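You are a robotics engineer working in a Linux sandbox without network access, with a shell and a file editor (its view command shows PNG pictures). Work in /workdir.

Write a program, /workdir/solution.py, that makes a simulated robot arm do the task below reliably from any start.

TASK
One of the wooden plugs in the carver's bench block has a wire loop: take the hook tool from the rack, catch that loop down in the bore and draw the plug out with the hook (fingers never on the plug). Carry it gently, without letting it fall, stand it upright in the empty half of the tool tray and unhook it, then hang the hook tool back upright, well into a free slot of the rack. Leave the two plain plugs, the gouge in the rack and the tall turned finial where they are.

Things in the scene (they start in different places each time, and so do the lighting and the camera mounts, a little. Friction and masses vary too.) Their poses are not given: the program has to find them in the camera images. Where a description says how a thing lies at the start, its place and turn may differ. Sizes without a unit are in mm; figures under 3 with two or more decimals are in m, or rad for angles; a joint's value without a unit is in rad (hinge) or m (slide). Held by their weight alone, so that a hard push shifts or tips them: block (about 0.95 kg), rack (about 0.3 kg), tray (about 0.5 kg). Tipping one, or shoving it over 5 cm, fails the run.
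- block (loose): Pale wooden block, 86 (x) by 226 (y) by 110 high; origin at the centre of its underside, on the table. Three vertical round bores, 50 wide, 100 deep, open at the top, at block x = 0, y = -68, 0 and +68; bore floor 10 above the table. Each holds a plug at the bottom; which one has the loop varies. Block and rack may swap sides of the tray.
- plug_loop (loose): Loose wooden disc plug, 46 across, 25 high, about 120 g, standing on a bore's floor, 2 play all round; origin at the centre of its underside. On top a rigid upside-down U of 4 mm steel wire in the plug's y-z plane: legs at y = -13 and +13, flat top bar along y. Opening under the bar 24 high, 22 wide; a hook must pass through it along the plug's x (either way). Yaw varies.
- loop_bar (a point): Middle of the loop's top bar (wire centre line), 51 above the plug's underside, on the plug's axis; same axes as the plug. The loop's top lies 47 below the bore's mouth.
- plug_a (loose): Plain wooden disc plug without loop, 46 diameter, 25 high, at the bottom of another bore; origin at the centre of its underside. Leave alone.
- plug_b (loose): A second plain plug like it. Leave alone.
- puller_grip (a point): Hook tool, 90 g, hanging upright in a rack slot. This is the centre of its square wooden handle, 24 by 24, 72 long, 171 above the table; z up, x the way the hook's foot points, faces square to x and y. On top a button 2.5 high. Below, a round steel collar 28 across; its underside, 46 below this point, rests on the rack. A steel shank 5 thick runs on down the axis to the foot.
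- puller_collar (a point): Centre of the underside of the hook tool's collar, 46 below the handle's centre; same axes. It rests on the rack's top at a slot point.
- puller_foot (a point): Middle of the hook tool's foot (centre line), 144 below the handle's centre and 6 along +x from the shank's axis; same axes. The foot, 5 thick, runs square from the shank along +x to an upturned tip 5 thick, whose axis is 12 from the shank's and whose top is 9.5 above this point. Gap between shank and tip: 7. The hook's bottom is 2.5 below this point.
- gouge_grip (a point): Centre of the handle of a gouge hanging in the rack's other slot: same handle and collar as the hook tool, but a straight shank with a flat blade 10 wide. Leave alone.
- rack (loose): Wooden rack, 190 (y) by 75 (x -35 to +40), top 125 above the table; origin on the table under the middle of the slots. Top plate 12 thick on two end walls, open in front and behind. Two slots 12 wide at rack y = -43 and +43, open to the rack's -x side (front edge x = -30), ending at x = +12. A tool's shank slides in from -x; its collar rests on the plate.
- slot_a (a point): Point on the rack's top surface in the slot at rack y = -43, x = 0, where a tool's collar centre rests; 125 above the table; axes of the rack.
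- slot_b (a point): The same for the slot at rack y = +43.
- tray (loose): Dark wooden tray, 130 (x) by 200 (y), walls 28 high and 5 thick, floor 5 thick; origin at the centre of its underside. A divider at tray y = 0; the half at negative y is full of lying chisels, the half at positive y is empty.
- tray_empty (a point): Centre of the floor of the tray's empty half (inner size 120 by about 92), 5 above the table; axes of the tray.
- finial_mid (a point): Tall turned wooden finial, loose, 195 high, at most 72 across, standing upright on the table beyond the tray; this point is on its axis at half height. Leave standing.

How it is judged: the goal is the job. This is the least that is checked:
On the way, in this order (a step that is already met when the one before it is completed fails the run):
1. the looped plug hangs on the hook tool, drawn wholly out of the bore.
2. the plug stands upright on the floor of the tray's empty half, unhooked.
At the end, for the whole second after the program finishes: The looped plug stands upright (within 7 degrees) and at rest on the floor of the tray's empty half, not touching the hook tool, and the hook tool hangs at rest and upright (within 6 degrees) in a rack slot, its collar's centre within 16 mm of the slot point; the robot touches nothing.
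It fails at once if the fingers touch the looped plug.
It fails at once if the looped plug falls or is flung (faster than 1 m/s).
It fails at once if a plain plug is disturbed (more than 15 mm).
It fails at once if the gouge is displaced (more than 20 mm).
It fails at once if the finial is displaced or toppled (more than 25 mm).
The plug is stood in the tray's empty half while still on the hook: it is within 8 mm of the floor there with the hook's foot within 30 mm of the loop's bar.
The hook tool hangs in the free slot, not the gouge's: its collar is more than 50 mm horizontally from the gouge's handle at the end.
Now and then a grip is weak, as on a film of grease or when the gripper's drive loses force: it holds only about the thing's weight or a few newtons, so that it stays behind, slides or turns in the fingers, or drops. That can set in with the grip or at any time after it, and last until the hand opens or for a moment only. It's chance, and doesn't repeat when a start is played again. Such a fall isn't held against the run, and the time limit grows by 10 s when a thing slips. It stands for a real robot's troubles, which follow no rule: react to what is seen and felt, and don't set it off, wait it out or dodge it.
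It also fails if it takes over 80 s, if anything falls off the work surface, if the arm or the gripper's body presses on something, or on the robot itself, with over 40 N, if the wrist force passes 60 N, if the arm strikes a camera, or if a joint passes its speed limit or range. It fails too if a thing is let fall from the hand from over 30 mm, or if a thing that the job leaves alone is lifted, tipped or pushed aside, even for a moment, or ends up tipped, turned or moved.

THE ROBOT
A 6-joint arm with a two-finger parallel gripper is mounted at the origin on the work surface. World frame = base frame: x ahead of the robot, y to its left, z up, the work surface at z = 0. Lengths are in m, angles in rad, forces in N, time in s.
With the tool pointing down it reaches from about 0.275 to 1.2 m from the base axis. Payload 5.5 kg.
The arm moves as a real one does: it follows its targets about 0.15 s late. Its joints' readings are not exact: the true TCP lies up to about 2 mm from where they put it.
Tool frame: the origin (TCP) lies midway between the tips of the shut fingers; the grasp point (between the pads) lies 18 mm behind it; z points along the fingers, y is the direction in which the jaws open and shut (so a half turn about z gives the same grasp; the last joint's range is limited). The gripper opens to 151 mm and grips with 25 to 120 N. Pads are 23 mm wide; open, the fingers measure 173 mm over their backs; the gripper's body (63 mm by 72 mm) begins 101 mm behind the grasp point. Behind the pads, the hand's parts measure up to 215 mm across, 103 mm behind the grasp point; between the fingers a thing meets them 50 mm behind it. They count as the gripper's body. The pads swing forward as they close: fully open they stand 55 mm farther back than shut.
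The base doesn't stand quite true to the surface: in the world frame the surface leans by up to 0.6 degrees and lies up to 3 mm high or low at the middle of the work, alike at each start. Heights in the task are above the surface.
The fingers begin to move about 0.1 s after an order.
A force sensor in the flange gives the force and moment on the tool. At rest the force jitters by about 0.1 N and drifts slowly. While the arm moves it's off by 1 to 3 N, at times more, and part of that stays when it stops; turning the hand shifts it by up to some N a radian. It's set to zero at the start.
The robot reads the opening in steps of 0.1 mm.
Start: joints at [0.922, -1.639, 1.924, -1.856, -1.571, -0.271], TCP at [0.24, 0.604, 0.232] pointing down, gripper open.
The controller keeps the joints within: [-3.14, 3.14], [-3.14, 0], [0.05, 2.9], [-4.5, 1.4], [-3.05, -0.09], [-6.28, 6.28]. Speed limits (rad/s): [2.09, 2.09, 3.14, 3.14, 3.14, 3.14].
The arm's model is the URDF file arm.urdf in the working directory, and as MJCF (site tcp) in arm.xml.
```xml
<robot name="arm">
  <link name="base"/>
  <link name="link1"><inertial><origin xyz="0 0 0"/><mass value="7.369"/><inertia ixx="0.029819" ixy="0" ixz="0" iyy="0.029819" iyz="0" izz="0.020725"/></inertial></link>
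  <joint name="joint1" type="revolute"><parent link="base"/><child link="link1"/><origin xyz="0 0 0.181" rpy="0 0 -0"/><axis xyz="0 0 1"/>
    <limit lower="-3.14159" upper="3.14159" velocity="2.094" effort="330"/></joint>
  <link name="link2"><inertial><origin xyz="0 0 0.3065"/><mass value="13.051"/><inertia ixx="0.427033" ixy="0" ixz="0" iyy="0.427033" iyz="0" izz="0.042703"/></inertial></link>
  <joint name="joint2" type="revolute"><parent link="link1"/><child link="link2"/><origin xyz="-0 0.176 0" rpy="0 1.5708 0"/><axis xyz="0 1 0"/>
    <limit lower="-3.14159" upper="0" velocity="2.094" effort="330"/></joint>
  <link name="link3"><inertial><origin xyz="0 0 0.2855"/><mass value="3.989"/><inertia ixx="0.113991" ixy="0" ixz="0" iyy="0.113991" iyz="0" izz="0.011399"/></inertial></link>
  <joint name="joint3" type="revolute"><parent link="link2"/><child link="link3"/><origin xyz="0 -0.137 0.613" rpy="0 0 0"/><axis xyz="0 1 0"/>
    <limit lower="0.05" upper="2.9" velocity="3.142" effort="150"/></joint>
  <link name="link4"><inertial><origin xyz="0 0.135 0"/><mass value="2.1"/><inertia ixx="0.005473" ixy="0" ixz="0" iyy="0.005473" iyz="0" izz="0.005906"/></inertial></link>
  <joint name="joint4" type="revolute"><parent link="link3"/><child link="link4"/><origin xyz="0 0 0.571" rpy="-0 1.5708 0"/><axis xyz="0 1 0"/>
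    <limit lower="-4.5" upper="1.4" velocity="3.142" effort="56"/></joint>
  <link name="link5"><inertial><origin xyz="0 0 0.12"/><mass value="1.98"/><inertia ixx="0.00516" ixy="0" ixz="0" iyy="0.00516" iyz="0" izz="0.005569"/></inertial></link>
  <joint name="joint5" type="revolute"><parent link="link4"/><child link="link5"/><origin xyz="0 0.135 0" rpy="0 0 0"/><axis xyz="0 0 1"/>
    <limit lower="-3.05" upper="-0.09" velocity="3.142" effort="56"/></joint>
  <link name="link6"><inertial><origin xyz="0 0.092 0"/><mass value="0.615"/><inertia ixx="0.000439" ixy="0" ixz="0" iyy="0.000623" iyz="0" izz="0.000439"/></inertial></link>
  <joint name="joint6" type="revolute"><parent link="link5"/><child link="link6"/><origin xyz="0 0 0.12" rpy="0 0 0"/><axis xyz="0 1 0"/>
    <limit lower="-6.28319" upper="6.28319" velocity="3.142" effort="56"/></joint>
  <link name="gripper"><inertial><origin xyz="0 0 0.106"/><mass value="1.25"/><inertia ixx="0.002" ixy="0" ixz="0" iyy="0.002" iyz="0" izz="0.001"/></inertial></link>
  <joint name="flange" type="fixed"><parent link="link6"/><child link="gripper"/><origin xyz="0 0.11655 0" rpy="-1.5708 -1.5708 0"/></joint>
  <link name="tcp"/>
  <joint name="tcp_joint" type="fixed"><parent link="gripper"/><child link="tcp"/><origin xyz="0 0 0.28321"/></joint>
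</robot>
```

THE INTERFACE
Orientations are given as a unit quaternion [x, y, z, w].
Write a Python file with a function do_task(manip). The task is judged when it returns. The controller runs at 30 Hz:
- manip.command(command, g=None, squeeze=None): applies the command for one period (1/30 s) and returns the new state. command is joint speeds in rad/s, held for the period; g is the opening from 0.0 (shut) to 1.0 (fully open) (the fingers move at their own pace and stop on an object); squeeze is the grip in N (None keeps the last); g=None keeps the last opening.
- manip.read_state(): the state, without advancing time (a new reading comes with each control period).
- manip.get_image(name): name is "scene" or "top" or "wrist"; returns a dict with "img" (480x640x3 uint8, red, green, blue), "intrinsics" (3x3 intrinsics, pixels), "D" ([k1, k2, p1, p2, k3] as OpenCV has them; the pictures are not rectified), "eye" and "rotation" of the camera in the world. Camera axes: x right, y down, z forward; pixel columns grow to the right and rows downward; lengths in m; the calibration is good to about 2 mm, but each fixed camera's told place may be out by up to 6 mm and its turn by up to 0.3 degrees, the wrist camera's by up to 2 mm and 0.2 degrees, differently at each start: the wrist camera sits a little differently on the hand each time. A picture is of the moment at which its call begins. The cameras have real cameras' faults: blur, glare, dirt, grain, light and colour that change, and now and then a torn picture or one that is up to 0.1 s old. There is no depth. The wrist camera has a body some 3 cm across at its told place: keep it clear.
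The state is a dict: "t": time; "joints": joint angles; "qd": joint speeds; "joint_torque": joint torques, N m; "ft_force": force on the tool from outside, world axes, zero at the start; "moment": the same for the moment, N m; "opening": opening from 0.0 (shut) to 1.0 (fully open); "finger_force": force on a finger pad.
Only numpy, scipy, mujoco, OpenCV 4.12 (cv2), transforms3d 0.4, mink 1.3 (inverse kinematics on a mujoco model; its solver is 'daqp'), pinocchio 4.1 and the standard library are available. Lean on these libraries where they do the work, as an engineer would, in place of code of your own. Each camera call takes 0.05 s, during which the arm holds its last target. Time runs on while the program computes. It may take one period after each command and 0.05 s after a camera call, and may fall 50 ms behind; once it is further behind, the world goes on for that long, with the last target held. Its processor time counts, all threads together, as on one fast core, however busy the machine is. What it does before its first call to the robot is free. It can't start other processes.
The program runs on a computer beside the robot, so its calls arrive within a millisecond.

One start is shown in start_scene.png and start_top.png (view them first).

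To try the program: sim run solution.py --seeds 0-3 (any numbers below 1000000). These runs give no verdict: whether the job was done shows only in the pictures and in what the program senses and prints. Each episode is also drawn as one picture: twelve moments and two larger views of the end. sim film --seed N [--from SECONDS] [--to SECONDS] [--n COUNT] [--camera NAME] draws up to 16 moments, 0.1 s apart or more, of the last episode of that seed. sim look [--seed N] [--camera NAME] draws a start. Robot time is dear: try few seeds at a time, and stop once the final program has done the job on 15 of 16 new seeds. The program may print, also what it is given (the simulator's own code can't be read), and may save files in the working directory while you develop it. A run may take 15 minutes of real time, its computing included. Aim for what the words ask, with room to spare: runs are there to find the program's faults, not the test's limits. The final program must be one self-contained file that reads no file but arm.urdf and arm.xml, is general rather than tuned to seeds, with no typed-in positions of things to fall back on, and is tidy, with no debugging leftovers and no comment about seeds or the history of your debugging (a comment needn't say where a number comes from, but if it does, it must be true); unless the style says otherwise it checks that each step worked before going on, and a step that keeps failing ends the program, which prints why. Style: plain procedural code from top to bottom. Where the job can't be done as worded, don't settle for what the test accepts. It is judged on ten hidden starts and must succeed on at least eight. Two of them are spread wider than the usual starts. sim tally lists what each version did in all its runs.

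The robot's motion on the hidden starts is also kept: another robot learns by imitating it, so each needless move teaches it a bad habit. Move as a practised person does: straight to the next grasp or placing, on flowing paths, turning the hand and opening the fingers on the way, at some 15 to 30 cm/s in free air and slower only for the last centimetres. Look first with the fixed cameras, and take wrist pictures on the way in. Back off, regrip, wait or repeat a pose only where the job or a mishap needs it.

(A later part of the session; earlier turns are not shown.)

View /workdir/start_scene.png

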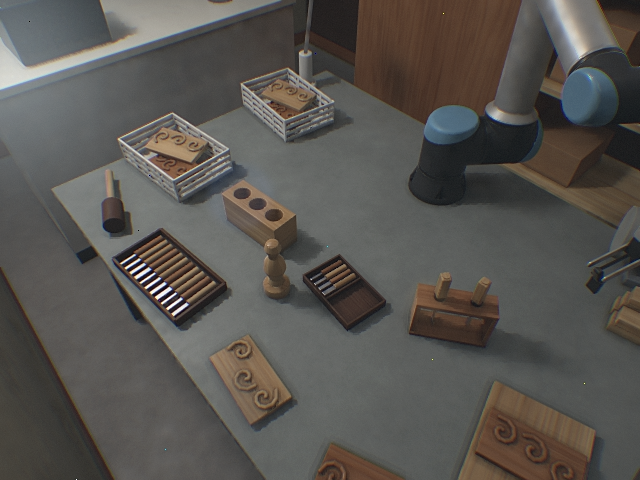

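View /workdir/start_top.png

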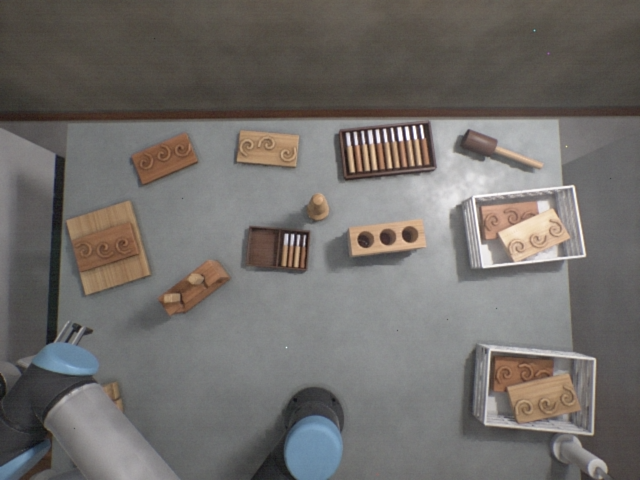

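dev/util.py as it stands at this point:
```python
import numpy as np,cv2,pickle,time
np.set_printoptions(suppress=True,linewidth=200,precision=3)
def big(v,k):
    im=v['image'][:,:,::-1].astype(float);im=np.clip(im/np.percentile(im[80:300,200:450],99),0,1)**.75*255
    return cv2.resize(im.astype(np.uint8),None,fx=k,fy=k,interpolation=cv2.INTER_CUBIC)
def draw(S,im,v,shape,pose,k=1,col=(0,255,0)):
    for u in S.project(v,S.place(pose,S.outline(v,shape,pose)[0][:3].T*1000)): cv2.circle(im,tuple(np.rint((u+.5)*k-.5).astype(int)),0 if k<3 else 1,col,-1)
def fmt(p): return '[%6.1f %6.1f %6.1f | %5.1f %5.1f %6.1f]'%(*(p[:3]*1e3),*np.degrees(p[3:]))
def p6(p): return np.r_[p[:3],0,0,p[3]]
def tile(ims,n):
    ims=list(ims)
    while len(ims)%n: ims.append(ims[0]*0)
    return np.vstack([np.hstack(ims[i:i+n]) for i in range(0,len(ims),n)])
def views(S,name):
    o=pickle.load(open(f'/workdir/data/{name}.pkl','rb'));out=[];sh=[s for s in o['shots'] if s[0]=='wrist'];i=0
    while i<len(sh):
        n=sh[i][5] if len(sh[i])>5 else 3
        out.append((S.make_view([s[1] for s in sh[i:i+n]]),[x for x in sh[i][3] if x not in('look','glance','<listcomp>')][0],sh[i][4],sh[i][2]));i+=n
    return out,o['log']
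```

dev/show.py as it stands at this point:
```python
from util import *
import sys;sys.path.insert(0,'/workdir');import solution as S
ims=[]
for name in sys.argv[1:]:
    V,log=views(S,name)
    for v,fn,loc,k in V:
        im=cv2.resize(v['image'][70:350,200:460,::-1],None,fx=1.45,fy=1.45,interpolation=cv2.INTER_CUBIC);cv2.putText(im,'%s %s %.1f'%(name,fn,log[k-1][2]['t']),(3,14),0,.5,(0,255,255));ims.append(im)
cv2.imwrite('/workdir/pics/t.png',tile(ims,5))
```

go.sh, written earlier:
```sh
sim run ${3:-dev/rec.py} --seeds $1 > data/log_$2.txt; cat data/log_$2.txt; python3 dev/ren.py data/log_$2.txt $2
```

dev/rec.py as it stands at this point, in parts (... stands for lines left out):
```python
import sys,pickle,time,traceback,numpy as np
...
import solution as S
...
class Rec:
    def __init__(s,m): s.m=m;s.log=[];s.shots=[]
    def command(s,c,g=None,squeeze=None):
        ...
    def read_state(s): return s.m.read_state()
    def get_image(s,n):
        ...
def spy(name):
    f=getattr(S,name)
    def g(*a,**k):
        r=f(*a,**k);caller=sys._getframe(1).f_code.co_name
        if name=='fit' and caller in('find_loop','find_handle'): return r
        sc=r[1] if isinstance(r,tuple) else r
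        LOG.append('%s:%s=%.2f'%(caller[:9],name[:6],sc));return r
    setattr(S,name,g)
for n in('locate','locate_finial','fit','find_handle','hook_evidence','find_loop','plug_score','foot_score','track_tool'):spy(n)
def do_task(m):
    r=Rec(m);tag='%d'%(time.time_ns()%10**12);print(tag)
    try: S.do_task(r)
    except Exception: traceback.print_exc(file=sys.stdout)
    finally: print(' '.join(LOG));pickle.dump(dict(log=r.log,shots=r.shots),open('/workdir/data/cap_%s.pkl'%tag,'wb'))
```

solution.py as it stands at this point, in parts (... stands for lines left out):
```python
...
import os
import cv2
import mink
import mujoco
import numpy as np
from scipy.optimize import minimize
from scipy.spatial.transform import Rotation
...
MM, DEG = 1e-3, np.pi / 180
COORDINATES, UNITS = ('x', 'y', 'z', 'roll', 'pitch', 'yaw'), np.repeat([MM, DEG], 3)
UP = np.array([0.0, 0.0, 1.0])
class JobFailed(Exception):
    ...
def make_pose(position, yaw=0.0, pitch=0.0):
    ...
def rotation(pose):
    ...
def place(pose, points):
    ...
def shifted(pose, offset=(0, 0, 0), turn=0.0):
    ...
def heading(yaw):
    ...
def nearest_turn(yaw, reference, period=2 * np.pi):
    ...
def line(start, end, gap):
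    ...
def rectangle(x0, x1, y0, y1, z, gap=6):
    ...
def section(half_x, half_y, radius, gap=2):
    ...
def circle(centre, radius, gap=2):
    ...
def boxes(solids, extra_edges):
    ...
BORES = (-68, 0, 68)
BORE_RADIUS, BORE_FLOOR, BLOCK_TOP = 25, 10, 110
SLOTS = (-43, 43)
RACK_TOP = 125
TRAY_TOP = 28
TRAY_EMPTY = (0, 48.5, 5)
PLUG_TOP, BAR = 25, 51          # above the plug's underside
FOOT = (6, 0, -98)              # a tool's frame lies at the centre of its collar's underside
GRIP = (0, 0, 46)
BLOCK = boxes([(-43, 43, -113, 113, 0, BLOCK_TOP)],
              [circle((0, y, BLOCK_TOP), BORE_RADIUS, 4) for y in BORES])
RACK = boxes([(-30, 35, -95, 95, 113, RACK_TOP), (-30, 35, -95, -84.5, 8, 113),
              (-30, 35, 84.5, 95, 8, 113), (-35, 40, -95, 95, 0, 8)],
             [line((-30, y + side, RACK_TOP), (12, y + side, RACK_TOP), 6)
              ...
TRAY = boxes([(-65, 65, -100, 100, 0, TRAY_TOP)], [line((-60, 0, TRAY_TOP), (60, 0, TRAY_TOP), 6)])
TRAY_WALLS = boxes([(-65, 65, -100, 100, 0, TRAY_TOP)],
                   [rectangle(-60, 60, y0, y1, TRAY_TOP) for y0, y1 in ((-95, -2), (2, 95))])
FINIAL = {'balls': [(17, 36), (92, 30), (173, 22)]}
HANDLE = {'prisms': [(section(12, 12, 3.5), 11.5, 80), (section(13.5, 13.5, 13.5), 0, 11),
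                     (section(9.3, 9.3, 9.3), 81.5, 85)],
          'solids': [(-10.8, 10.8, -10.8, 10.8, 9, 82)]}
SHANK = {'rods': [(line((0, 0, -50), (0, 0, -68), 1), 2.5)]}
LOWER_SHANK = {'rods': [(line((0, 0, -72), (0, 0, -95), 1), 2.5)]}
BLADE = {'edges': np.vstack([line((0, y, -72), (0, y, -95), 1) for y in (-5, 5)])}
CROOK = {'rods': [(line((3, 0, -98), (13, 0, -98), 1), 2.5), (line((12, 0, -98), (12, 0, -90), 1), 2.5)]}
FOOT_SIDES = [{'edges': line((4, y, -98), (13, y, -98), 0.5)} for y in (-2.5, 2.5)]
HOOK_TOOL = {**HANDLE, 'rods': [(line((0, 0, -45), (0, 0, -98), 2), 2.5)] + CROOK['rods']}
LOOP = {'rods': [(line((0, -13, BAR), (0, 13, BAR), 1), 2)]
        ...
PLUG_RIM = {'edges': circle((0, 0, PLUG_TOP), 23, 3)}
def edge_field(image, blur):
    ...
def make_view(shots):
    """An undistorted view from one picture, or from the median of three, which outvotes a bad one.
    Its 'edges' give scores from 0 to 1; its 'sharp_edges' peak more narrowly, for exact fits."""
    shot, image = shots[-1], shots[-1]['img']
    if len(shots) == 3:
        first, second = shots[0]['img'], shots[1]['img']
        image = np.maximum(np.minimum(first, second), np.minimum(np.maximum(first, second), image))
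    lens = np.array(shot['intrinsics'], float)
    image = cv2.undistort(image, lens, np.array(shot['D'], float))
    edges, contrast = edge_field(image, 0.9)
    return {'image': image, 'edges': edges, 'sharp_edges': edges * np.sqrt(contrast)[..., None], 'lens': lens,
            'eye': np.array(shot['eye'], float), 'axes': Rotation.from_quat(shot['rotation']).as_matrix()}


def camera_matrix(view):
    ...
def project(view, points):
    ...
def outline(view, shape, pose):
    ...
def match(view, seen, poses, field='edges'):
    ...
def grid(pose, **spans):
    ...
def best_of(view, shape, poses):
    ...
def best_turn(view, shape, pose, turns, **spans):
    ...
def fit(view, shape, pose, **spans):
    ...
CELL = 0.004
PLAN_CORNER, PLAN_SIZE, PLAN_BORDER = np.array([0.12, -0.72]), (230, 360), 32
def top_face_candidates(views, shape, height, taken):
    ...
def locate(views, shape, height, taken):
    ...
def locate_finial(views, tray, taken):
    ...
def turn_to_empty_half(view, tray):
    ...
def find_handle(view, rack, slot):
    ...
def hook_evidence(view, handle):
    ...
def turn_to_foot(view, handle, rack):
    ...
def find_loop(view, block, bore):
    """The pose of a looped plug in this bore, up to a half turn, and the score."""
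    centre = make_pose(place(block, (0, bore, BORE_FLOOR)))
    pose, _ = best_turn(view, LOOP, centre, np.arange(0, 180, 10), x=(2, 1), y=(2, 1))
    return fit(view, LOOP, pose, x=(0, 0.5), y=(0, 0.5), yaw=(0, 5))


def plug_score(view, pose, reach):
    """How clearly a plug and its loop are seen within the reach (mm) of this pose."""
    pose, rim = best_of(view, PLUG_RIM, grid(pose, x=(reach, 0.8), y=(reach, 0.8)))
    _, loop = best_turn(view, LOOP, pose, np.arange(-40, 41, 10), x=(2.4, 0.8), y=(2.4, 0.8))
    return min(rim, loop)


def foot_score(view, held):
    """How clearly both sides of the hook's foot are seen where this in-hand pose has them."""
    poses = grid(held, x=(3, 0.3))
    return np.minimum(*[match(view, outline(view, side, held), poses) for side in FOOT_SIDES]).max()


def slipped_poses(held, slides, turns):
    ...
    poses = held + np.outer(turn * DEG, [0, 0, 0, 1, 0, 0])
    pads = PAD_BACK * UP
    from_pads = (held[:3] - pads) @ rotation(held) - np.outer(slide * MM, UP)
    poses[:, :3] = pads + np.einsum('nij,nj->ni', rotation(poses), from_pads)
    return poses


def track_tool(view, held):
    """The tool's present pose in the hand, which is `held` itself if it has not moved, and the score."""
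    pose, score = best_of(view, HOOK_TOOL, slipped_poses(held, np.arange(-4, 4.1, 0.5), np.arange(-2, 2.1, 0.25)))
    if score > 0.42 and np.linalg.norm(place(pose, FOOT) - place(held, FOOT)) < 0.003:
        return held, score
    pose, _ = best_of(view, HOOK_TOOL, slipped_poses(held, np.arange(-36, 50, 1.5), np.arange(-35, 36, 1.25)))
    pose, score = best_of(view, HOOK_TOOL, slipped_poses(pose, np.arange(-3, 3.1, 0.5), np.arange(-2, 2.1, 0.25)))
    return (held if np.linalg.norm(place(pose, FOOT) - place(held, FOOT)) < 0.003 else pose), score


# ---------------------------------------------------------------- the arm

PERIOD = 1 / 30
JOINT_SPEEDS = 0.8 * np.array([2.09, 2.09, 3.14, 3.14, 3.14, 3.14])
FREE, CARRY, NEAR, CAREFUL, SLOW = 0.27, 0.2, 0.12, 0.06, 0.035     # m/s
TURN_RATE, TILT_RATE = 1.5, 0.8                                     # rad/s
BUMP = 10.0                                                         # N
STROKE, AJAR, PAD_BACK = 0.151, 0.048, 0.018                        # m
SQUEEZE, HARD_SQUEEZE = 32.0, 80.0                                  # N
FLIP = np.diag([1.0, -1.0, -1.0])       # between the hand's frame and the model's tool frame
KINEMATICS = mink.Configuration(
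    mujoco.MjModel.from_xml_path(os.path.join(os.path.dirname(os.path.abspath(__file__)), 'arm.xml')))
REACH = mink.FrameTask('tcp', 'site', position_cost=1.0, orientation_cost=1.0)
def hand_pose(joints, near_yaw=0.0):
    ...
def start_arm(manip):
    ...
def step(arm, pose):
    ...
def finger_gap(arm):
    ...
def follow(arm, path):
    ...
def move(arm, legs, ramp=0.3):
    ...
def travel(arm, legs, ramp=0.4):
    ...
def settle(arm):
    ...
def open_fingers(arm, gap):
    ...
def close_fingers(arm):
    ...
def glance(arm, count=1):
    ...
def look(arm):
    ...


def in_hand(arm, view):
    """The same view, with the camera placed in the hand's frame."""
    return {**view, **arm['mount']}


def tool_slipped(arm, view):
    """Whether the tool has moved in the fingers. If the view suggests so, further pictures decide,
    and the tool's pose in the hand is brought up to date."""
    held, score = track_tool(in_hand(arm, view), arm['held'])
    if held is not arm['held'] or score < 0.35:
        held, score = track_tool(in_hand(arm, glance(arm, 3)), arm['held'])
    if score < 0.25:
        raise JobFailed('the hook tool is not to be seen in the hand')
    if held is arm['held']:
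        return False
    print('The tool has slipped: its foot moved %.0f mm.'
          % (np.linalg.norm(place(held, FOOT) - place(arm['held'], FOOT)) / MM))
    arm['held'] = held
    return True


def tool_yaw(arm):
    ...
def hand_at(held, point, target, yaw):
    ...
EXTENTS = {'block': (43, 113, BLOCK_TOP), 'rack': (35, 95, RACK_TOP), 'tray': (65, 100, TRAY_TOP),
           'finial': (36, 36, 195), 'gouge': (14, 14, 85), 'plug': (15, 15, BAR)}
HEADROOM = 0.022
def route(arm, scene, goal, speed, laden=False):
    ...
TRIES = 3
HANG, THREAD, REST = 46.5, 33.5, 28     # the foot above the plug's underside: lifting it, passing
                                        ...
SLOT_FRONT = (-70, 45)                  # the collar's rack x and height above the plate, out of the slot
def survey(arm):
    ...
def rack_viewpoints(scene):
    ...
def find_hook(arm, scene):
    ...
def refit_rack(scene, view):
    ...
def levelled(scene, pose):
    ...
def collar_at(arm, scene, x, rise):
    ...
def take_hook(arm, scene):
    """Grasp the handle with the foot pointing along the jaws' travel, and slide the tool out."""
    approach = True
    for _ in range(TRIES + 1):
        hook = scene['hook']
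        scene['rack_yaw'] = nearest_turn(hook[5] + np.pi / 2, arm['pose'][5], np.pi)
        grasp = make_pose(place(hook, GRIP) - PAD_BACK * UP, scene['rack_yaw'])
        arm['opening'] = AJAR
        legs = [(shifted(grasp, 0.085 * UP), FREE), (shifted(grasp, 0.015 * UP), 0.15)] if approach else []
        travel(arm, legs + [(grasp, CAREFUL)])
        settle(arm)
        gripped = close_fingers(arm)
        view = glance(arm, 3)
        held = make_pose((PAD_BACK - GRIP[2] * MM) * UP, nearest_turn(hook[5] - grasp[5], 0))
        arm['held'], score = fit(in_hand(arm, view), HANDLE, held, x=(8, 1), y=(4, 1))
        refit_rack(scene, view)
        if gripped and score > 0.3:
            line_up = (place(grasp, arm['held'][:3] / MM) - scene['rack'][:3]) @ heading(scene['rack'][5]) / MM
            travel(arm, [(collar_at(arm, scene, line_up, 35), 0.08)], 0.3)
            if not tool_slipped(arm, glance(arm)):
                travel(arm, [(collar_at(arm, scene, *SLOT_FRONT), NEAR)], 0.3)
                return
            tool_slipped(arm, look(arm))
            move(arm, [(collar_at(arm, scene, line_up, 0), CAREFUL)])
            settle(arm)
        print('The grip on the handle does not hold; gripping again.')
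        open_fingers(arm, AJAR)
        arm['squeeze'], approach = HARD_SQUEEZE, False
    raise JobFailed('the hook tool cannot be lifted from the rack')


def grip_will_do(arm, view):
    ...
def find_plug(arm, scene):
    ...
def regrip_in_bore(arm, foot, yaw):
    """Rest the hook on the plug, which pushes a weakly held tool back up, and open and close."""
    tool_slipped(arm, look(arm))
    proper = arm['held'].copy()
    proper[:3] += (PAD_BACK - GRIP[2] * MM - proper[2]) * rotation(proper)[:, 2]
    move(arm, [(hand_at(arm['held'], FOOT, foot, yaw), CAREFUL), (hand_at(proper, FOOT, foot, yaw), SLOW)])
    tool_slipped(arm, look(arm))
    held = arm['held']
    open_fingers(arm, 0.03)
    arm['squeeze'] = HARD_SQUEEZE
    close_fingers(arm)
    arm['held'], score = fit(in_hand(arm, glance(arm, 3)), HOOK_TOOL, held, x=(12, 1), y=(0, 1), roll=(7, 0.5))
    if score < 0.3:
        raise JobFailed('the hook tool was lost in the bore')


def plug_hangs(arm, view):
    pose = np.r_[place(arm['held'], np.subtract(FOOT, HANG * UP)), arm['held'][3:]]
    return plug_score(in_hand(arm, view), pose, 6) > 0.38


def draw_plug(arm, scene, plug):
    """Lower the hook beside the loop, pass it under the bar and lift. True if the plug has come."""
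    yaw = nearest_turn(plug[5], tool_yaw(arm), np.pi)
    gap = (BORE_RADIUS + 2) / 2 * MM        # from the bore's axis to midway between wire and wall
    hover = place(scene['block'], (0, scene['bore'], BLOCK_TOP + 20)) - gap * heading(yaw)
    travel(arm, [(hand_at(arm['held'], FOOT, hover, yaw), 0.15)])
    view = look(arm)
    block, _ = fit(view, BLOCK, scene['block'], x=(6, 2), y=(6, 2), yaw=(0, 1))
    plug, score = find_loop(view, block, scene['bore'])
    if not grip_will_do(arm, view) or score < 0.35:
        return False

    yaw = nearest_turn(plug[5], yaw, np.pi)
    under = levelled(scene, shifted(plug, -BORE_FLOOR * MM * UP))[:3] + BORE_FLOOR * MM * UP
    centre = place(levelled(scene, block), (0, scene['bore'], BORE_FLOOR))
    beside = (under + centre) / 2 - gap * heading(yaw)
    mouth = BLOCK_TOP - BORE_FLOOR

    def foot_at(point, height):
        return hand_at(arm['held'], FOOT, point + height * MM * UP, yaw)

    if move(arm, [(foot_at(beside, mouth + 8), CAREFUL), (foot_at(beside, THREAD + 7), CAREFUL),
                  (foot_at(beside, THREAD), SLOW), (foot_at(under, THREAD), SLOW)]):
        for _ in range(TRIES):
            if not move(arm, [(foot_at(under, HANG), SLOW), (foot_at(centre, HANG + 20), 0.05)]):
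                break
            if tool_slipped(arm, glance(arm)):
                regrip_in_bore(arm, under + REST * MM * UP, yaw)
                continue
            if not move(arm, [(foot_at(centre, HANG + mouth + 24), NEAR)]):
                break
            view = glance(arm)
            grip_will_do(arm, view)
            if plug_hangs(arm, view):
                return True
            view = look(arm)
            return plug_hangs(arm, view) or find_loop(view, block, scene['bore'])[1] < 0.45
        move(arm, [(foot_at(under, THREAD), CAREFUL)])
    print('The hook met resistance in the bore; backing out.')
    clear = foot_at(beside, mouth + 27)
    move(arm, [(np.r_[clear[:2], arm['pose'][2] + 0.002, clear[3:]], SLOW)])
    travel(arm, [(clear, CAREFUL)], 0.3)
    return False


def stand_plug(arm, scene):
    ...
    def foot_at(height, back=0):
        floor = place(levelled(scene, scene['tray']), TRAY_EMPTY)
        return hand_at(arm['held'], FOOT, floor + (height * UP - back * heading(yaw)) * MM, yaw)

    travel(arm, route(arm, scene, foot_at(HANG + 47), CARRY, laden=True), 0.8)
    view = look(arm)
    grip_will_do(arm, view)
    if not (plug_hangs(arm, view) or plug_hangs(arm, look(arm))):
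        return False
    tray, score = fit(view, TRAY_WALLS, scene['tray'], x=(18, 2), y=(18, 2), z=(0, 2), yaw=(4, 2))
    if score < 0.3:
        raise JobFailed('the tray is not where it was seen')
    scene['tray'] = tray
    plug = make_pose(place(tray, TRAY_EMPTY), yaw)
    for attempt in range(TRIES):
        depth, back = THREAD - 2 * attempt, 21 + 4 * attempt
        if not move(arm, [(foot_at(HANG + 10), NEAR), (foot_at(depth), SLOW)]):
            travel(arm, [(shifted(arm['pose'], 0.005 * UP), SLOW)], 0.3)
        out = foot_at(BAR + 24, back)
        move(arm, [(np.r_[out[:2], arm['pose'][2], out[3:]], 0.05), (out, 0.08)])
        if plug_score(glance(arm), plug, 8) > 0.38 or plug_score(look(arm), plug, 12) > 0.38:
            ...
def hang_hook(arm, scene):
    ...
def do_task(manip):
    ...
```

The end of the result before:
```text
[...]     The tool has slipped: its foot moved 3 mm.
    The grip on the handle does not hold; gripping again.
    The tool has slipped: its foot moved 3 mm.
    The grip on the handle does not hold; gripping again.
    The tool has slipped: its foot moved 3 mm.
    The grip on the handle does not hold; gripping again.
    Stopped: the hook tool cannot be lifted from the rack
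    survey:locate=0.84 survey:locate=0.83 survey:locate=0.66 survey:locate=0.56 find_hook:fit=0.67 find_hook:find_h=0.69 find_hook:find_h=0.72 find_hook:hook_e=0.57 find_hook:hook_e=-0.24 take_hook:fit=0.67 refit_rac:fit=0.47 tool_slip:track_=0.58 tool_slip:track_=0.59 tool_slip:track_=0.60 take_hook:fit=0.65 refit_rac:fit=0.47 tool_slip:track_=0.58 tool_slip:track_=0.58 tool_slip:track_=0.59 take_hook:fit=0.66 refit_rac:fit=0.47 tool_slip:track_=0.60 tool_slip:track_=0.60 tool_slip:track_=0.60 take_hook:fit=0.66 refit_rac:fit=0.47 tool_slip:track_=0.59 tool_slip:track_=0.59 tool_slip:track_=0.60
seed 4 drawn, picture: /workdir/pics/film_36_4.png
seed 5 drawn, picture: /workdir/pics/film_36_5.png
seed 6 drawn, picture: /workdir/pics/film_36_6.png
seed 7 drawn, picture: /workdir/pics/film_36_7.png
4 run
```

```bash
cd /workdir; cat > dev/t7.py <<'E'
from util import *
import sys;sys.path.insert(0,'/workdir');import solution as S
from solution import *
for name in sys.argv[1:]:
    V,log=views(S,name)
    for i,(v,fn,loc,k) in enumerate(V[:11]):
        held=loc['arm']['held']
        if held is None: continue
        if name=='b7': held=V[2][2]['arm']['held']
        h=in_hand(loc['arm'],v);seen=outline(h,HOOK_TOOL,held)
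        P=slipped_poses(held,np.arange(-4,4.1,.5),np.arange(-2,2.1,.25));sc=match(h,seen,P,'sharp_edges');p=P[sc.argmax()]
        r=lambda s,t:match(h,seen,slipped_poses(held,[s],[t]),'sharp_edges')[0]/sc.max()
        pl=np.r_[place(held,np.subtract(FOOT,HANG*UP)),held[3:]]
        q,rim=best_of(h,PLUG_RIM,grid(pl,x=(6,.8),y=(6,.8)));loop=best_turn(h,LOOP,q,np.arange(-40,41,10),x=(2.4,.8),y=(2.4,.8))[1]
        print(name,i,fn.ljust(11),'same %.2f slide2,3,5,10: %.2f %.2f %.2f %.2f turn1,2,4: %.2f %.2f %.2f'%(r(0,0),r(-2,0),r(-3,0),r(-5,0),r(-10,0),r(0,1),r(0,2),r(0,4)),(place(p,FOOT)-place(held,FOOT))*1e3,'rim %.2f loop %.2f'%(rim,loop))
E
python3 dev/t7.py b4 b5 b6 b7; python3 dev/show.py b4 b6
```

View /workdir/pics/t.png

```text
b4 2 take_hook   same 0.98 slide2,3,5,10: 0.89 0.82 0.67 0.40 turn1,2,4: 0.95 0.88 0.59 [-1.872  0.     1.007] rim 0.08 loop 0.21
b4 3 find_plug   same 1.00 slide2,3,5,10: 0.83 0.74 0.59 0.37 turn1,2,4: 0.89 0.76 0.47 [ 0.63   0.    -0.497] rim 0.00 loop 0.43
b4 4 draw_plug   same 1.00 slide2,3,5,10: 0.85 0.74 0.61 0.44 turn1,2,4: 0.88 0.78 0.50 [0. 0. 0.] rim 0.44 loop 0.47
b4 5 draw_plug   same 0.99 slide2,3,5,10: 0.81 0.72 0.61 0.43 turn1,2,4: 0.94 0.82 0.50 [-0.628  0.    -0.   ] rim 0.54 loop 0.53
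b4 6 draw_plug   same 1.00 slide2,3,5,10: 0.84 0.74 0.60 0.42 turn1,2,4: 0.90 0.79 0.50 [-0.628  0.    -0.   ] rim 0.69 loop 0.59
b4 7 stand_plug  same 0.99 slide2,3,5,10: 0.85 0.76 0.65 0.45 turn1,2,4: 0.93 0.86 0.60 [-0.628  0.    -0.   ] rim 0.81 loop 0.55
b4 8 stand_plug  same 1.00 slide2,3,5,10: 0.86 0.77 0.66 0.48 turn1,2,4: 0.94 0.89 0.61 [0. 0. 0.] rim 0.25 loop 0.21
b4 9 hang_hook   same 1.00 slide2,3,5,10: 0.87 0.79 0.62 0.38 turn1,2,4: 0.85 0.78 0.50 [0. 0. 0.] rim 0.17 loop 0.06
b5 2 take_hook   same 0.99 slide2,3,5,10: 0.83 0.71 0.52 0.41 turn1,2,4: 0.91 0.67 0.52 [-0.626 -0.     0.507] rim 0.18 loop 0.19
b5 3 find_plug   same 0.95 slide2,3,5,10: 0.83 0.76 0.58 0.38 turn1,2,4: 0.82 0.63 0.44 [ 0.633 -0.    -1.005] rim 0.10 loop 0.30
b5 4 draw_plug   same 1.00 slide2,3,5,10: 0.85 0.77 0.58 0.38 turn1,2,4: 0.85 0.65 0.44 [ 0.   0.  -0.5] rim 0.26 loop 0.65
b5 5 draw_plug   same 0.97 slide2,3,5,10: 0.84 0.77 0.63 0.44 turn1,2,4: 0.94 0.72 0.48 [-1.252  0.     0.517] rim 0.54 loop 0.54
b5 6 draw_plug   same 0.98 slide2,3,5,10: 0.83 0.73 0.55 0.37 turn1,2,4: 0.93 0.66 0.46 [ 0.631 -0.    -0.505] rim 0.52 loop 0.59
b5 7 stand_plug  same 0.98 slide2,3,5,10: 0.86 0.78 0.58 0.39 turn1,2,4: 0.94 0.70 0.47 [-1.257  0.     0.017] rim 0.81 loop 0.67
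b5 8 stand_plug  same 0.99 slide2,3,5,10: 0.85 0.77 0.59 0.38 turn1,2,4: 0.88 0.73 0.47 [ 0.631 -0.    -0.505] rim 0.26 loop 0.31
b5 9 hang_hook   same 0.97 slide2,3,5,10: 0.87 0.79 0.58 0.43 turn1,2,4: 0.88 0.68 0.48 [ 0.633 -0.    -1.005] rim 0.17 loop 0.15
b6 2 take_hook   same 0.99 slide2,3,5,10: 0.83 0.75 0.66 0.42 turn1,2,4: 0.95 0.88 0.60 [-1.252  0.     0.517] rim 0.10 loop 0.06
b6 3 find_plug   same 0.96 slide2,3,5,10: 0.79 0.72 0.62 0.38 turn1,2,4: 0.84 0.76 0.49 [ 0.633  0.    -1.004] rim 0.10 loop 0.43
b6 4 draw_plug   same 0.98 slide2,3,5,10: 0.79 0.72 0.63 0.49 turn1,2,4: 0.92 0.84 0.58 [ 0.631  0.    -0.504] rim 0.30 loop 0.12
b6 5 draw_plug   same 0.99 slide2,3,5,10: 0.84 0.76 0.66 0.44 turn1,2,4: 0.96 0.89 0.62 [-0.628  0.     0.007] rim 0.51 loop 0.10
b6 6 draw_plug   same 1.00 slide2,3,5,10: 0.82 0.75 0.64 0.46 turn1,2,4: 0.92 0.87 0.61 [ 0.631  0.    -0.504] rim 0.59 loop 0.27
b6 7 draw_plug   same 1.00 slide2,3,5,10: 0.84 0.76 0.65 0.46 turn1,2,4: 0.95 0.87 0.62 [0. 0. 0.] rim 0.53 loop 0.36
b6 8 stand_plug  same 1.00 slide2,3,5,10: 0.81 0.74 0.65 0.49 turn1,2,4: 0.96 0.87 0.63 [0. 0. 0.] rim 0.69 loop 0.37
b6 9 stand_plug  same 1.00 slide2,3,5,10: 0.82 0.75 0.67 0.49 turn1,2,4: 0.96 0.88 0.64 [0. 0. 0.] rim 0.69 loop 0.36
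b6 10 find_plug   same 0.99 slide2,3,5,10: 0.83 0.77 0.68 0.48 turn1,2,4: 0.98 0.90 0.64 [-1.257  0.     0.017] rim 0.31 loop 0.19
b7 2 take_hook   same 0.93 slide2,3,5,10: 0.81 0.76 0.69 0.52 turn1,2,4: 0.79 0.64 0.57 [-3.757  0.     0.513] rim 0.12 loop 0.59
b7 3 tool_slipped same 0.92 slide2,3,5,10: 0.81 0.76 0.69 0.52 turn1,2,4: 0.78 0.64 0.58 [-3.757  0.     0.513] rim 0.12 loop 0.21
b7 4 take_hook   same 0.91 slide2,3,5,10: 0.79 0.74 0.69 0.53 turn1,2,4: 0.75 0.62 0.58 [-3.757  0.     0.513] rim 0.14 loop 0.28
b7 6 take_hook   same 0.85 slide2,3,5,10: 0.72 0.68 0.61 0.40 turn1,2,4: 0.76 0.65 0.57 [-2.548 -0.    -2.002] rim 0.11 loop 0.30
b7 7 tool_slipped same 0.84 slide2,3,5,10: 0.72 0.69 0.61 0.40 turn1,2,4: 0.75 0.64 0.58 [-3.174  0.    -1.496] rim 0.14 loop 0.25
b7 8 take_hook   same 0.84 slide2,3,5,10: 0.71 0.68 0.61 0.41 turn1,2,4: 0.73 0.61 0.58 [-3.796  0.    -0.986] rim 0.15 loop 0.25
b7 10 take_hook   same 0.84 slide2,3,5,10: 0.73 0.68 0.62 0.41 turn1,2,4: 0.77 0.65 0.57 [-2.548 -0.    -2.002] rim 0.12 loop 0.18
```

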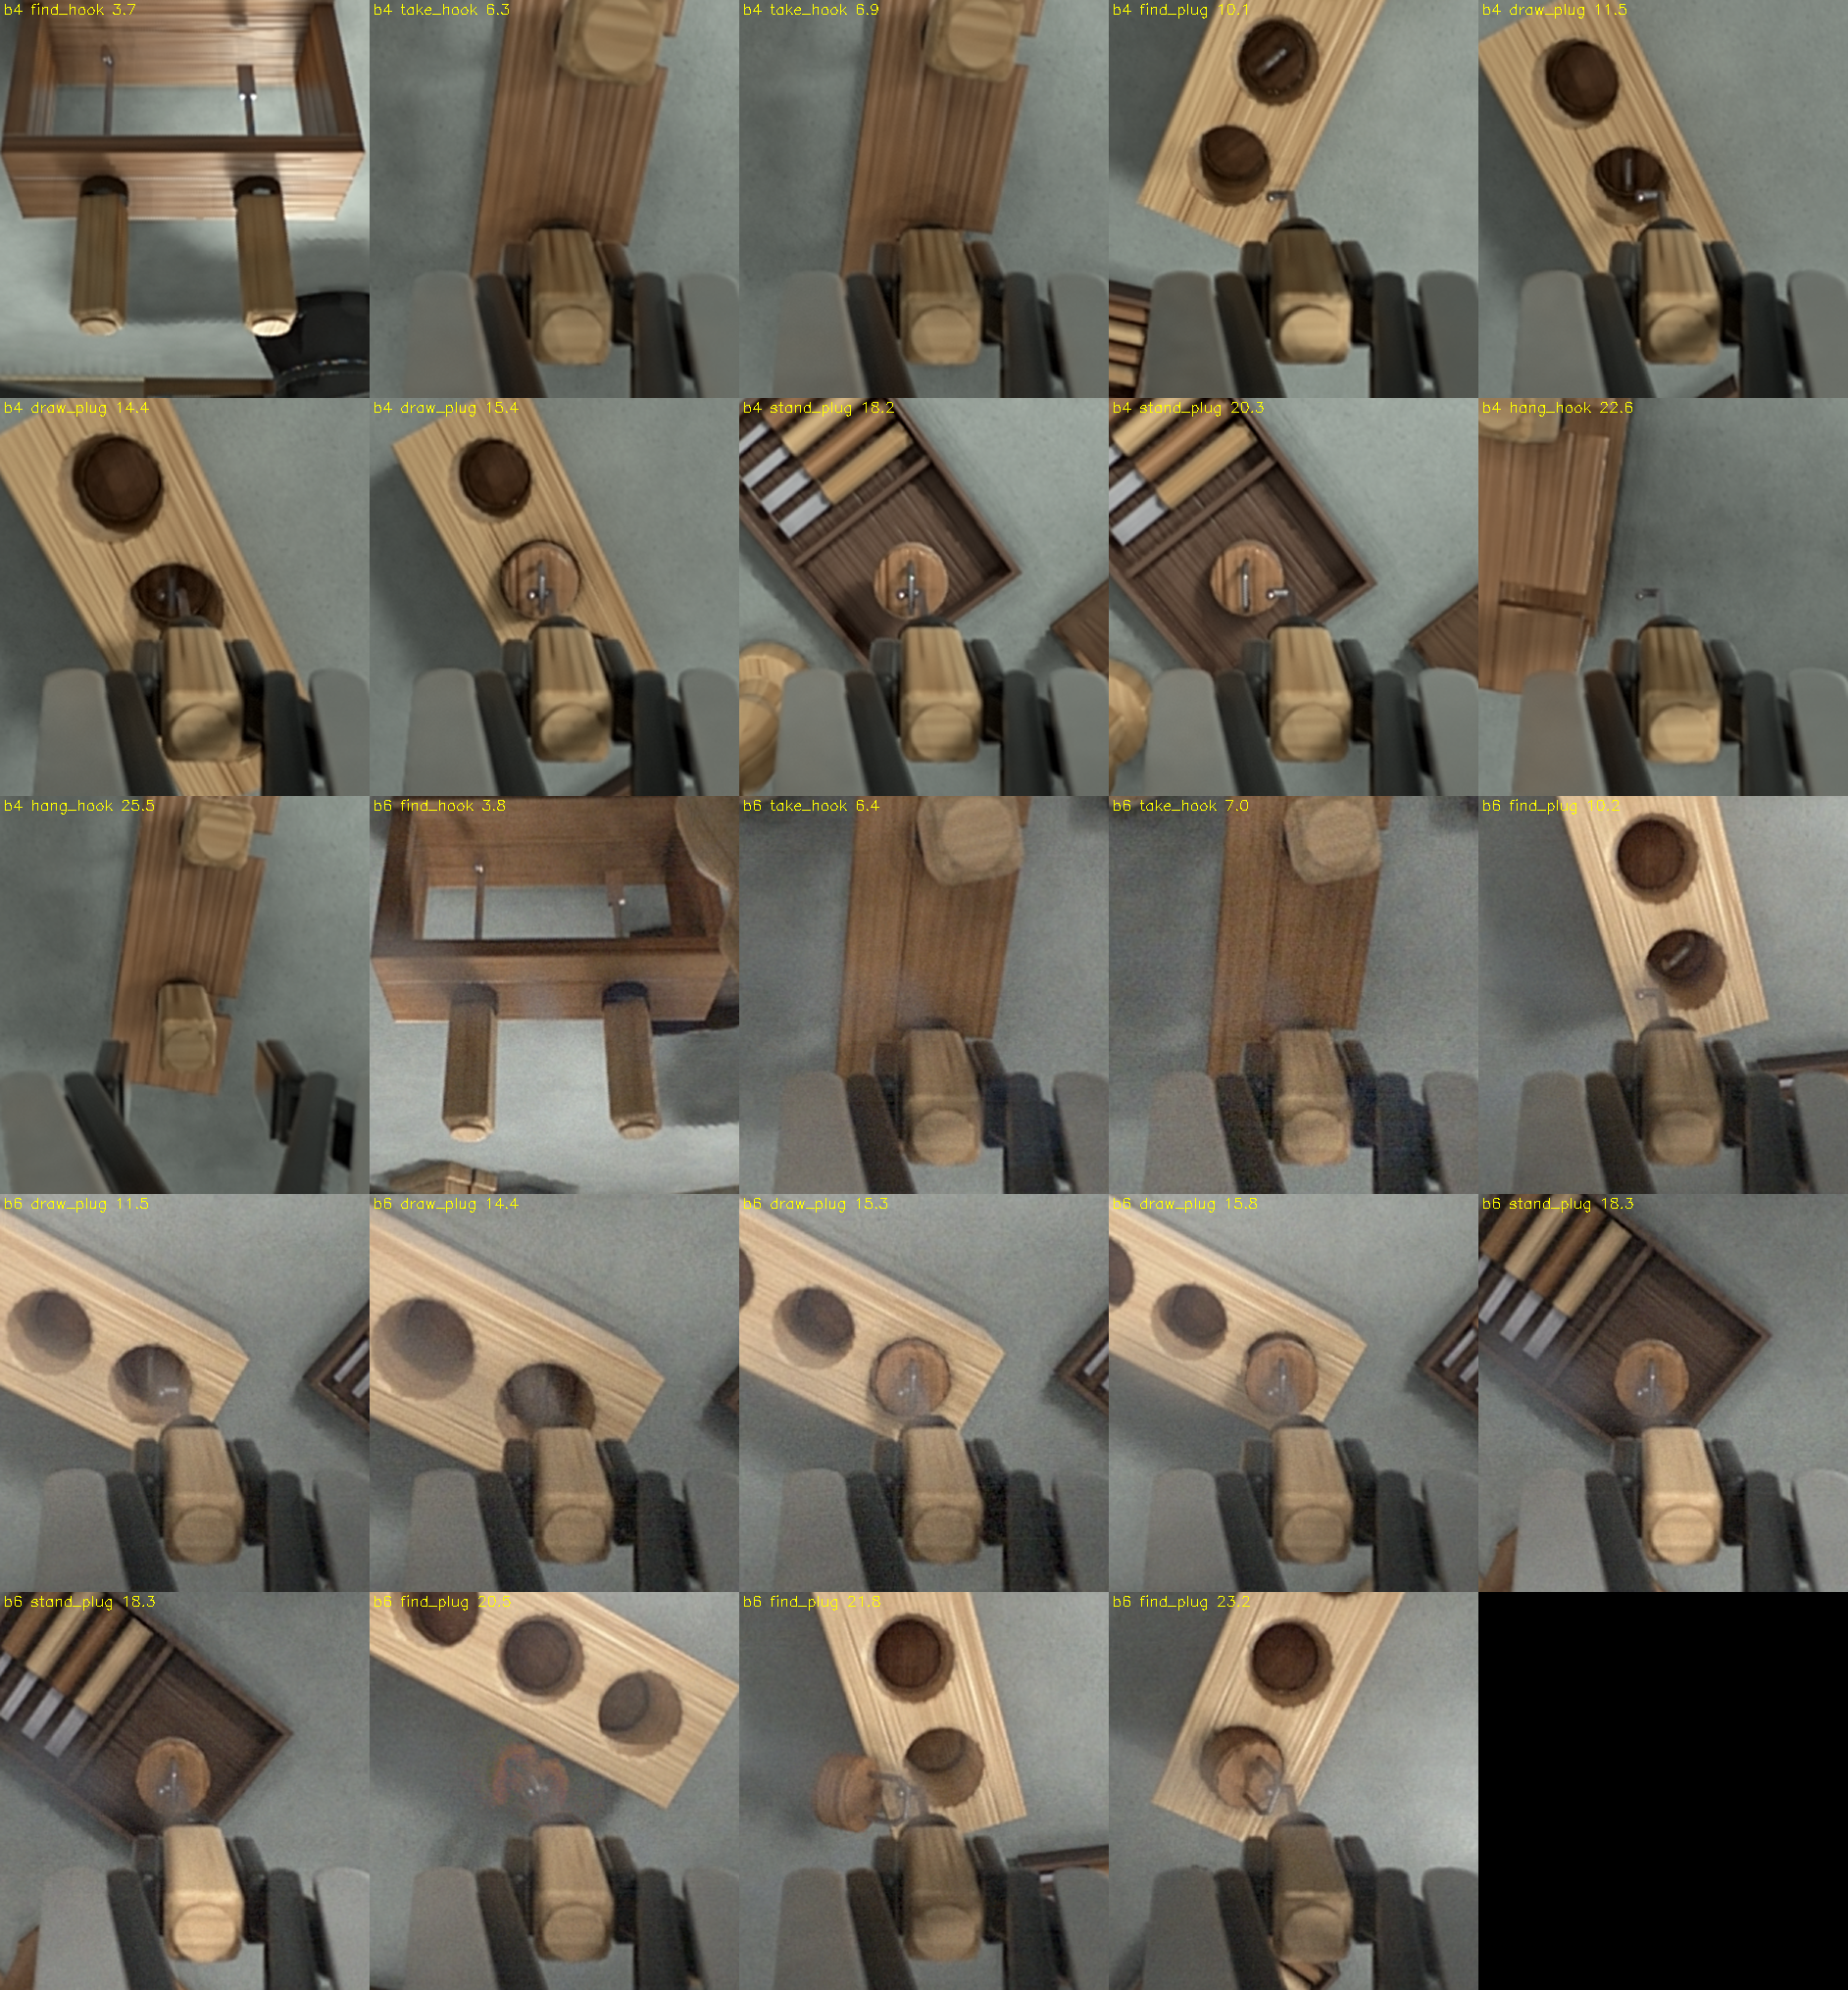

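```bash
cd /workdir; cat > dev/ed.py <<'E'
def edit(path,*pairs):
    s=open(path).read()
    for a,b in pairs:
        if isinstance(a,tuple):
            i=s.index(a[0]);j=s.index(a[1],i);s=s[:i]+b+s[j:]
        else:
            assert s.count(a)==1,(s.count(a),a);s=s.replace(a,b)
    open(path,'w').write(s)
E
cat > dev/e1.py <<'E'
from ed import edit
edit('/workdir/solution.py',
(("def plug_score(","def foot_score("),'''def find_rim(view, plug, reach):
    """The plug's pose by the rim of its top, within the reach (mm) of this one, and the score."""
    return best_of(view, PLUG_RIM, grid(plug, x=(reach, 0.8), y=(reach, 0.8)))


'''),
(("def track_tool(","# ---------------------------------------------------------------- the arm"),'''def track_tool(view, shape, held):
    """The tool's pose in the hand, which is `held` itself unless another fits clearly better, and the score."""
    pose, _ = best_of(view, shape, slipped_poses(held, np.arange(-36, 50, 2), np.arange(-36, 37, 1.5)))
    pose, score = best_of(view, shape, slipped_poses(pose, np.arange(-3, 3.1, 0.5), np.arange(-2, 2.1, 0.25)))
    old, new = match(view, outline(view, shape, held), np.array([held, pose]), 'sharp_edges')
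    return (held if old > 0.84 * new else pose), score


'''),
("def tool_slipped(arm, view):","def tool_slipped(arm, view, shape=HOOK_TOOL):"),
("track_tool(in_hand(arm, view), arm['held'])","track_tool(in_hand(arm, view), shape, arm['held'])"),
("track_tool(in_hand(arm, glance(arm, 3)), arm['held'])","track_tool(in_hand(arm, glance(arm, 3)), shape, arm['held'])"),
("if not tool_slipped(arm, glance(arm)):\n                travel","if not tool_slipped(arm, glance(arm), HANDLE):\n                travel"),
("            tool_slipped(arm, look(arm))\n            move(arm, [(collar_at","            tool_slipped(arm, look(arm), HANDLE)\n            move(arm, [(collar_at"),
(("def plug_hangs(","def draw_plug("),'''def plug_hangs(arm, view, over_bore=False):
    """Whether the plug is seen on the hook. Over a bore, whose mouth is like its rim, the loop decides."""
    view = in_hand(arm, view)
    plug, score = find_rim(view, np.r_[place(arm['held'], FOOT - HANG * UP), arm['held'][3:]], 7)
    if over_bore:
        return best_turn(view, LOOP, plug, np.arange(-30, 31, 10), x=(2.4, 0.8), y=(2.4, 0.8))[1] > 0.42
    return score > 0.45


'''),
("""            if plug_hangs(arm, view):
                return True
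            view = look(arm)
            return plug_hangs(arm, view) or find_loop(view, block, scene['bore'])[1] < 0.45
""","""            return plug_hangs(arm, view, over_bore=True) or find_loop(look(arm), block, scene['bore'])[1] < 0.5
"""),
("if plug_score(glance(arm), plug, 8) > 0.38 or plug_score(look(arm), plug, 12) > 0.38:","if find_rim(glance(arm), plug, 8)[1] > 0.45 or find_rim(look(arm), plug, 12)[1] > 0.45:"),
)
edit('/workdir/dev/rec.py',("'plug_score'","'find_rim','best_turn'"),("if name=='fit' and caller","if name in('fit','best_turn') and caller"))
E
python3 dev/e1.py; bash dev/go.sh 6-13 b
```

```text
seed 6: ran (26.12 s, 0.46 s of it while the program computed)
  peaks (forces smoothed over 0.04 s; joint_speed as a share of its limit): {'wrist_N': 3.87, 'joint_speed': 0.67}
  printed:
    793906830875
    Done: the plug stands in the tray and the hook tool hangs in the rack.
    survey:locate=0.86 survey:locate=0.76 survey:locate=0.67 survey:locate=0.53 find_hook:fit=0.56 find_hook:find_h=0.60 find_hook:find_h=0.61 find_hook:hook_e=-0.37 find_hook:hook_e=0.70 take_hook:fit=0.54 refit_rac:fit=0.40 tool_slip:track_=0.51 tool_slip:track_=0.51 <genexpr>:foot_s=0.55 <genexpr>:foot_s=0.48 find_plug:fit=0.69 find_plug:find_l=0.16 find_plug:find_l=0.11 find_plug:find_l=0.64 draw_plug:fit=0.76 draw_plug:find_l=0.52 tool_slip:track_=0.60 tool_slip:track_=0.49 tool_slip:track_=0.50 plug_hang:find_r=0.60 plug_hang:best_t=0.34 draw_plug:find_l=0.22 tool_slip:track_=0.63 plug_hang:find_r=0.72 stand_plu:fit=0.57 stand_plu:find_r=0.60 refit_rac:fit=0.58 tool_slip:track_=0.52 hang_hook:find_h=0.49
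seed 7: ran (29.02 s, 0.43 s of it while the program computed)
  peaks (forces smoothed over 0.04 s; joint_speed as a share of its limit): {'wrist_N': 4.75, 'joint_speed': 0.66}
  printed:
    794058712636
    Done: the plug stands in the tray and the hook tool hangs in the rack.
    survey:locate=0.84 survey:locate=0.83 survey:locate=0.66 survey:locate=0.56 find_hook:fit=0.68 find_hook:find_h=0.69 find_hook:find_h=0.72 find_hook:hook_e=0.61 find_hook:hook_e=-0.22 take_hook:fit=0.67 refit_rac:fit=0.47 tool_slip:track_=0.71 tool_slip:track_=0.63 <genexpr>:foot_s=0.49 <genexpr>:foot_s=0.01 find_plug:fit=0.84 find_plug:find_l=0.30 find_plug:find_l=0.88 find_plug:find_l=0.13 draw_plug:fit=0.64 draw_plug:find_l=0.71 tool_slip:track_=0.62 tool_slip:track_=0.47 tool_slip:track_=0.53 plug_hang:find_r=0.65 plug_hang:best_t=0.70 tool_slip:track_=0.60 plug_hang:find_r=0.77 stand_plu:fit=0.66 stand_plu:find_r=0.77 refit_rac:fit=0.66 tool_slip:track_=0.66 hang_hook:find_h=0.62
seed 8: ran (25.31 s, 0.56 s of it while the program computed)
  peaks (forces smoothed over 0.04 s; joint_speed as a share of its limit): {'wrist_N': 4.41, 'joint_speed': 0.45}
  printed:
    794004046710
    Done: the plug stands in the tray and the hook tool hangs in the rack.
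    survey:locate=0.85 survey:locate=0.87 survey:locate=0.65 survey:locate=0.50 find_hook:fit=0.73 find_hook:find_h=0.76 find_hook:find_h=0.76 find_hook:hook_e=0.82 find_hook:hook_e=-0.63 take_hook:fit=0.68 refit_rac:fit=0.56 tool_slip:track_=0.68 tool_slip:track_=0.72 <genexpr>:foot_s=0.58 <genexpr>:foot_s=-0.05 find_plug:fit=0.89 find_plug:find_l=0.11 find_plug:find_l=0.11 find_plug:find_l=0.89 draw_plug:fit=0.79 draw_plug:find_l=0.88 tool_slip:track_=0.66 tool_slip:track_=0.58 tool_slip:track_=0.61 plug_hang:find_r=0.62 plug_hang:best_t=0.66 tool_slip:track_=0.62 plug_hang:find_r=0.84 stand_plu:fit=0.80 stand_plu:find_r=0.82 refit_rac:fit=0.73 tool_slip:track_=0.69 hang_hook:find_h=0.62
seed 9: ran (27.51 s, 0.42 s of it while the program computed)
  peaks (forces smoothed over 0.04 s; joint_speed as a share of its limit): {'wrist_N': 3.8, 'joint_speed': 0.62}
  printed:
    794092349617
    Done: the plug stands in the tray and the hook tool hangs in the rack.
    survey:locate=0.82 survey:locate=0.79 survey:locate=0.58 survey:locate=0.41 find_hook:fit=0.67 find_hook:find_h=0.65 find_hook:find_h=0.73 find_hook:hook_e=-0.70 find_hook:hook_e=0.82 take_hook:fit=0.65 refit_rac:fit=0.39 tool_slip:track_=0.65 tool_slip:track_=0.66 <genexpr>:foot_s=0.50 <genexpr>:foot_s=0.01 find_plug:fit=0.88 find_plug:find_l=0.69 find_plug:find_l=0.05 find_plug:find_l=0.06 draw_plug:fit=0.78 draw_plug:find_l=0.72 tool_slip:track_=0.61 tool_slip:track_=0.52 tool_slip:track_=0.60 plug_hang:find_r=0.54 plug_hang:best_t=0.74 tool_slip:track_=0.61 plug_hang:find_r=0.79 stand_plu:fit=0.66 stand_plu:find_r=0.87 refit_rac:fit=0.50 tool_slip:track_=0.69 hang_hook:find_h=0.70
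seed 10: ran (26.92 s, 0.7 s of it while the program computed)
  peaks (forces smoothed over 0.04 s; joint_speed as a share of its limit): {'wrist_N': 4.56, 'joint_speed': 0.49}
  printed:
    847926714648
    Done: the plug stands in the tray and the hook tool hangs in the rack.
    survey:locate=0.88 survey:locate=0.84 survey:locate=0.69 survey:locate=0.54 find_hook:fit=0.74 find_hook:find_h=0.76 find_hook:find_h=0.74 find_hook:hook_e=-0.78 find_hook:hook_e=0.92 take_hook:fit=0.64 refit_rac:fit=0.54 tool_slip:track_=0.65 tool_slip:track_=0.66 <genexpr>:foot_s=0.65 <genexpr>:foot_s=-0.07 find_plug:fit=0.81 find_plug:find_l=0.28 find_plug:find_l=0.89 find_plug:find_l=0.13 draw_plug:fit=0.65 draw_plug:find_l=0.73 tool_slip:track_=0.68 tool_slip:track_=0.57 tool_slip:track_=0.60 plug_hang:find_r=0.61 plug_hang:best_t=0.72 tool_slip:track_=0.63 plug_hang:find_r=0.82 stand_plu:fit=0.56 stand_plu:find_r=0.82 refit_rac:fit=0.59 tool_slip:track_=0.70 hang_hook:find_h=0.65
seed 11: ran (28.15 s, 0.68 s of it while the program computed)
  peaks (forces smoothed over 0.04 s; joint_speed as a share of its limit): {'wrist_N': 4.86, 'joint_speed': 0.54}
  printed:
    847809298138
    The tool has slipped: its foot moved 6 mm.
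    Done: the plug stands in the tray and the hook tool hangs in the rack.
    survey:locate=0.72 survey:locate=0.74 survey:locate=0.62 survey:locate=0.43 find_hook:fit=0.65 find_hook:find_h=0.66 find_hook:find_h=0.71 find_hook:hook_e=-0.69 find_hook:hook_e=0.43 take_hook:fit=0.70 refit_rac:fit=0.59 tool_slip:track_=0.69 tool_slip:track_=0.61 tool_slip:track_=0.62 <genexpr>:foot_s=0.38 <genexpr>:foot_s=-0.46 find_plug:fit=0.74 find_plug:find_l=0.81 find_plug:find_l=0.23 find_plug:find_l=0.19 draw_plug:fit=0.80 draw_plug:find_l=0.89 tool_slip:track_=0.60 tool_slip:track_=0.52 tool_slip:track_=0.55 plug_hang:find_r=0.62 plug_hang:best_t=0.80 tool_slip:track_=0.65 plug_hang:find_r=0.76 stand_plu:fit=0.81 stand_plu:find_r=0.82 refit_rac:fit=0.72 tool_slip:track_=0.69 hang_hook:find_h=0.65
seed 12: ran (29.96 s, 0.57 s of it while the program computed)
  peaks (forces smoothed over 0.04 s; joint_speed as a share of its limit): {'wrist_N': 3.71, 'joint_speed': 0.41}
  printed:
    849963200510
    Done: the plug stands in the tray and the hook tool hangs in the rack.
    survey:locate=0.88 survey:locate=0.82 survey:locate=0.65 survey:locate=0.51 find_hook:fit=0.73 find_hook:find_h=0.68 find_hook:find_h=0.72 find_hook:hook_e=0.93 find_hook:hook_e=-0.44 take_hook:fit=0.76 refit_rac:fit=0.52 tool_slip:track_=0.75 tool_slip:track_=0.68 <genexpr>:foot_s=0.78 <genexpr>:foot_s=0.07 find_plug:fit=0.80 find_plug:find_l=0.07 find_plug:find_l=0.87 find_plug:find_l=0.38 draw_plug:fit=0.63 draw_plug:find_l=0.82 tool_slip:track_=0.61 tool_slip:track_=0.57 tool_slip:track_=0.56 plug_hang:find_r=0.63 plug_hang:best_t=0.64 tool_slip:track_=0.62 plug_hang:find_r=0.81 stand_plu:fit=0.87 stand_plu:find_r=0.79 refit_rac:fit=0.57 tool_slip:track_=0.70 hang_hook:find_h=0.65
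seed 13: ran (31.58 s, 0.52 s of it while the program computed)
  peaks (forces smoothed over 0.04 s; joint_speed as a share of its limit): {'wrist_N': 4.73, 'joint_speed': 0.63}
  printed:
    852209012543
    The tool has slipped: its foot moved 2 mm.
    Done: the plug stands in the tray and the hook tool hangs in the rack.
    survey:locate=0.90 survey:locate=0.84 survey:locate=0.65 survey:locate=0.53 find_hook:fit=0.68 find_hook:find_h=0.74 find_hook:find_h=0.76 find_hook:hook_e=0.70 find_hook:hook_e=-0.80 take_hook:fit=0.77 refit_rac:fit=0.47 tool_slip:track_=0.75 tool_slip:track_=0.73 <genexpr>:foot_s=0.70 <genexpr>:foot_s=-0.26 find_plug:fit=0.74 find_plug:find_l=0.74 find_plug:find_l=0.31 find_plug:find_l=0.29 draw_plug:fit=0.84 draw_plug:find_l=0.75 tool_slip:track_=0.68 tool_slip:track_=0.58 tool_slip:track_=0.58 tool_slip:track_=0.58 tool_slip:track_=0.64 regrip_in:fit=0.59 tool_slip:track_=0.52 tool_slip:track_=0.59 plug_hang:find_r=0.53 plug_hang:best_t=0.64 tool_slip:track_=0.57 plug_hang:find_r=0.84 stand_plu:fit=0.81 stand_plu:find_r=0.86 refit_rac:fit=0.58 tool_slip:track_=0.68 hang_hook:find_h=0.68
seed 6 drawn, picture: /workdir/pics/film_44_6.png
seed 7 drawn, picture: /workdir/pics/film_44_7.png
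seed 8 drawn, picture: /workdir/pics/film_44_8.png
seed 9 drawn, picture: /workdir/pics/film_44_9.png
seed 10 drawn, picture: /workdir/pics/film_44_10.png
seed 11 drawn, picture: /workdir/pics/film_44_11.png
seed 12 drawn, picture: /workdir/pics/film_44_12.png
seed 13 drawn, picture: /workdir/pics/film_44_13.png
8 run
```

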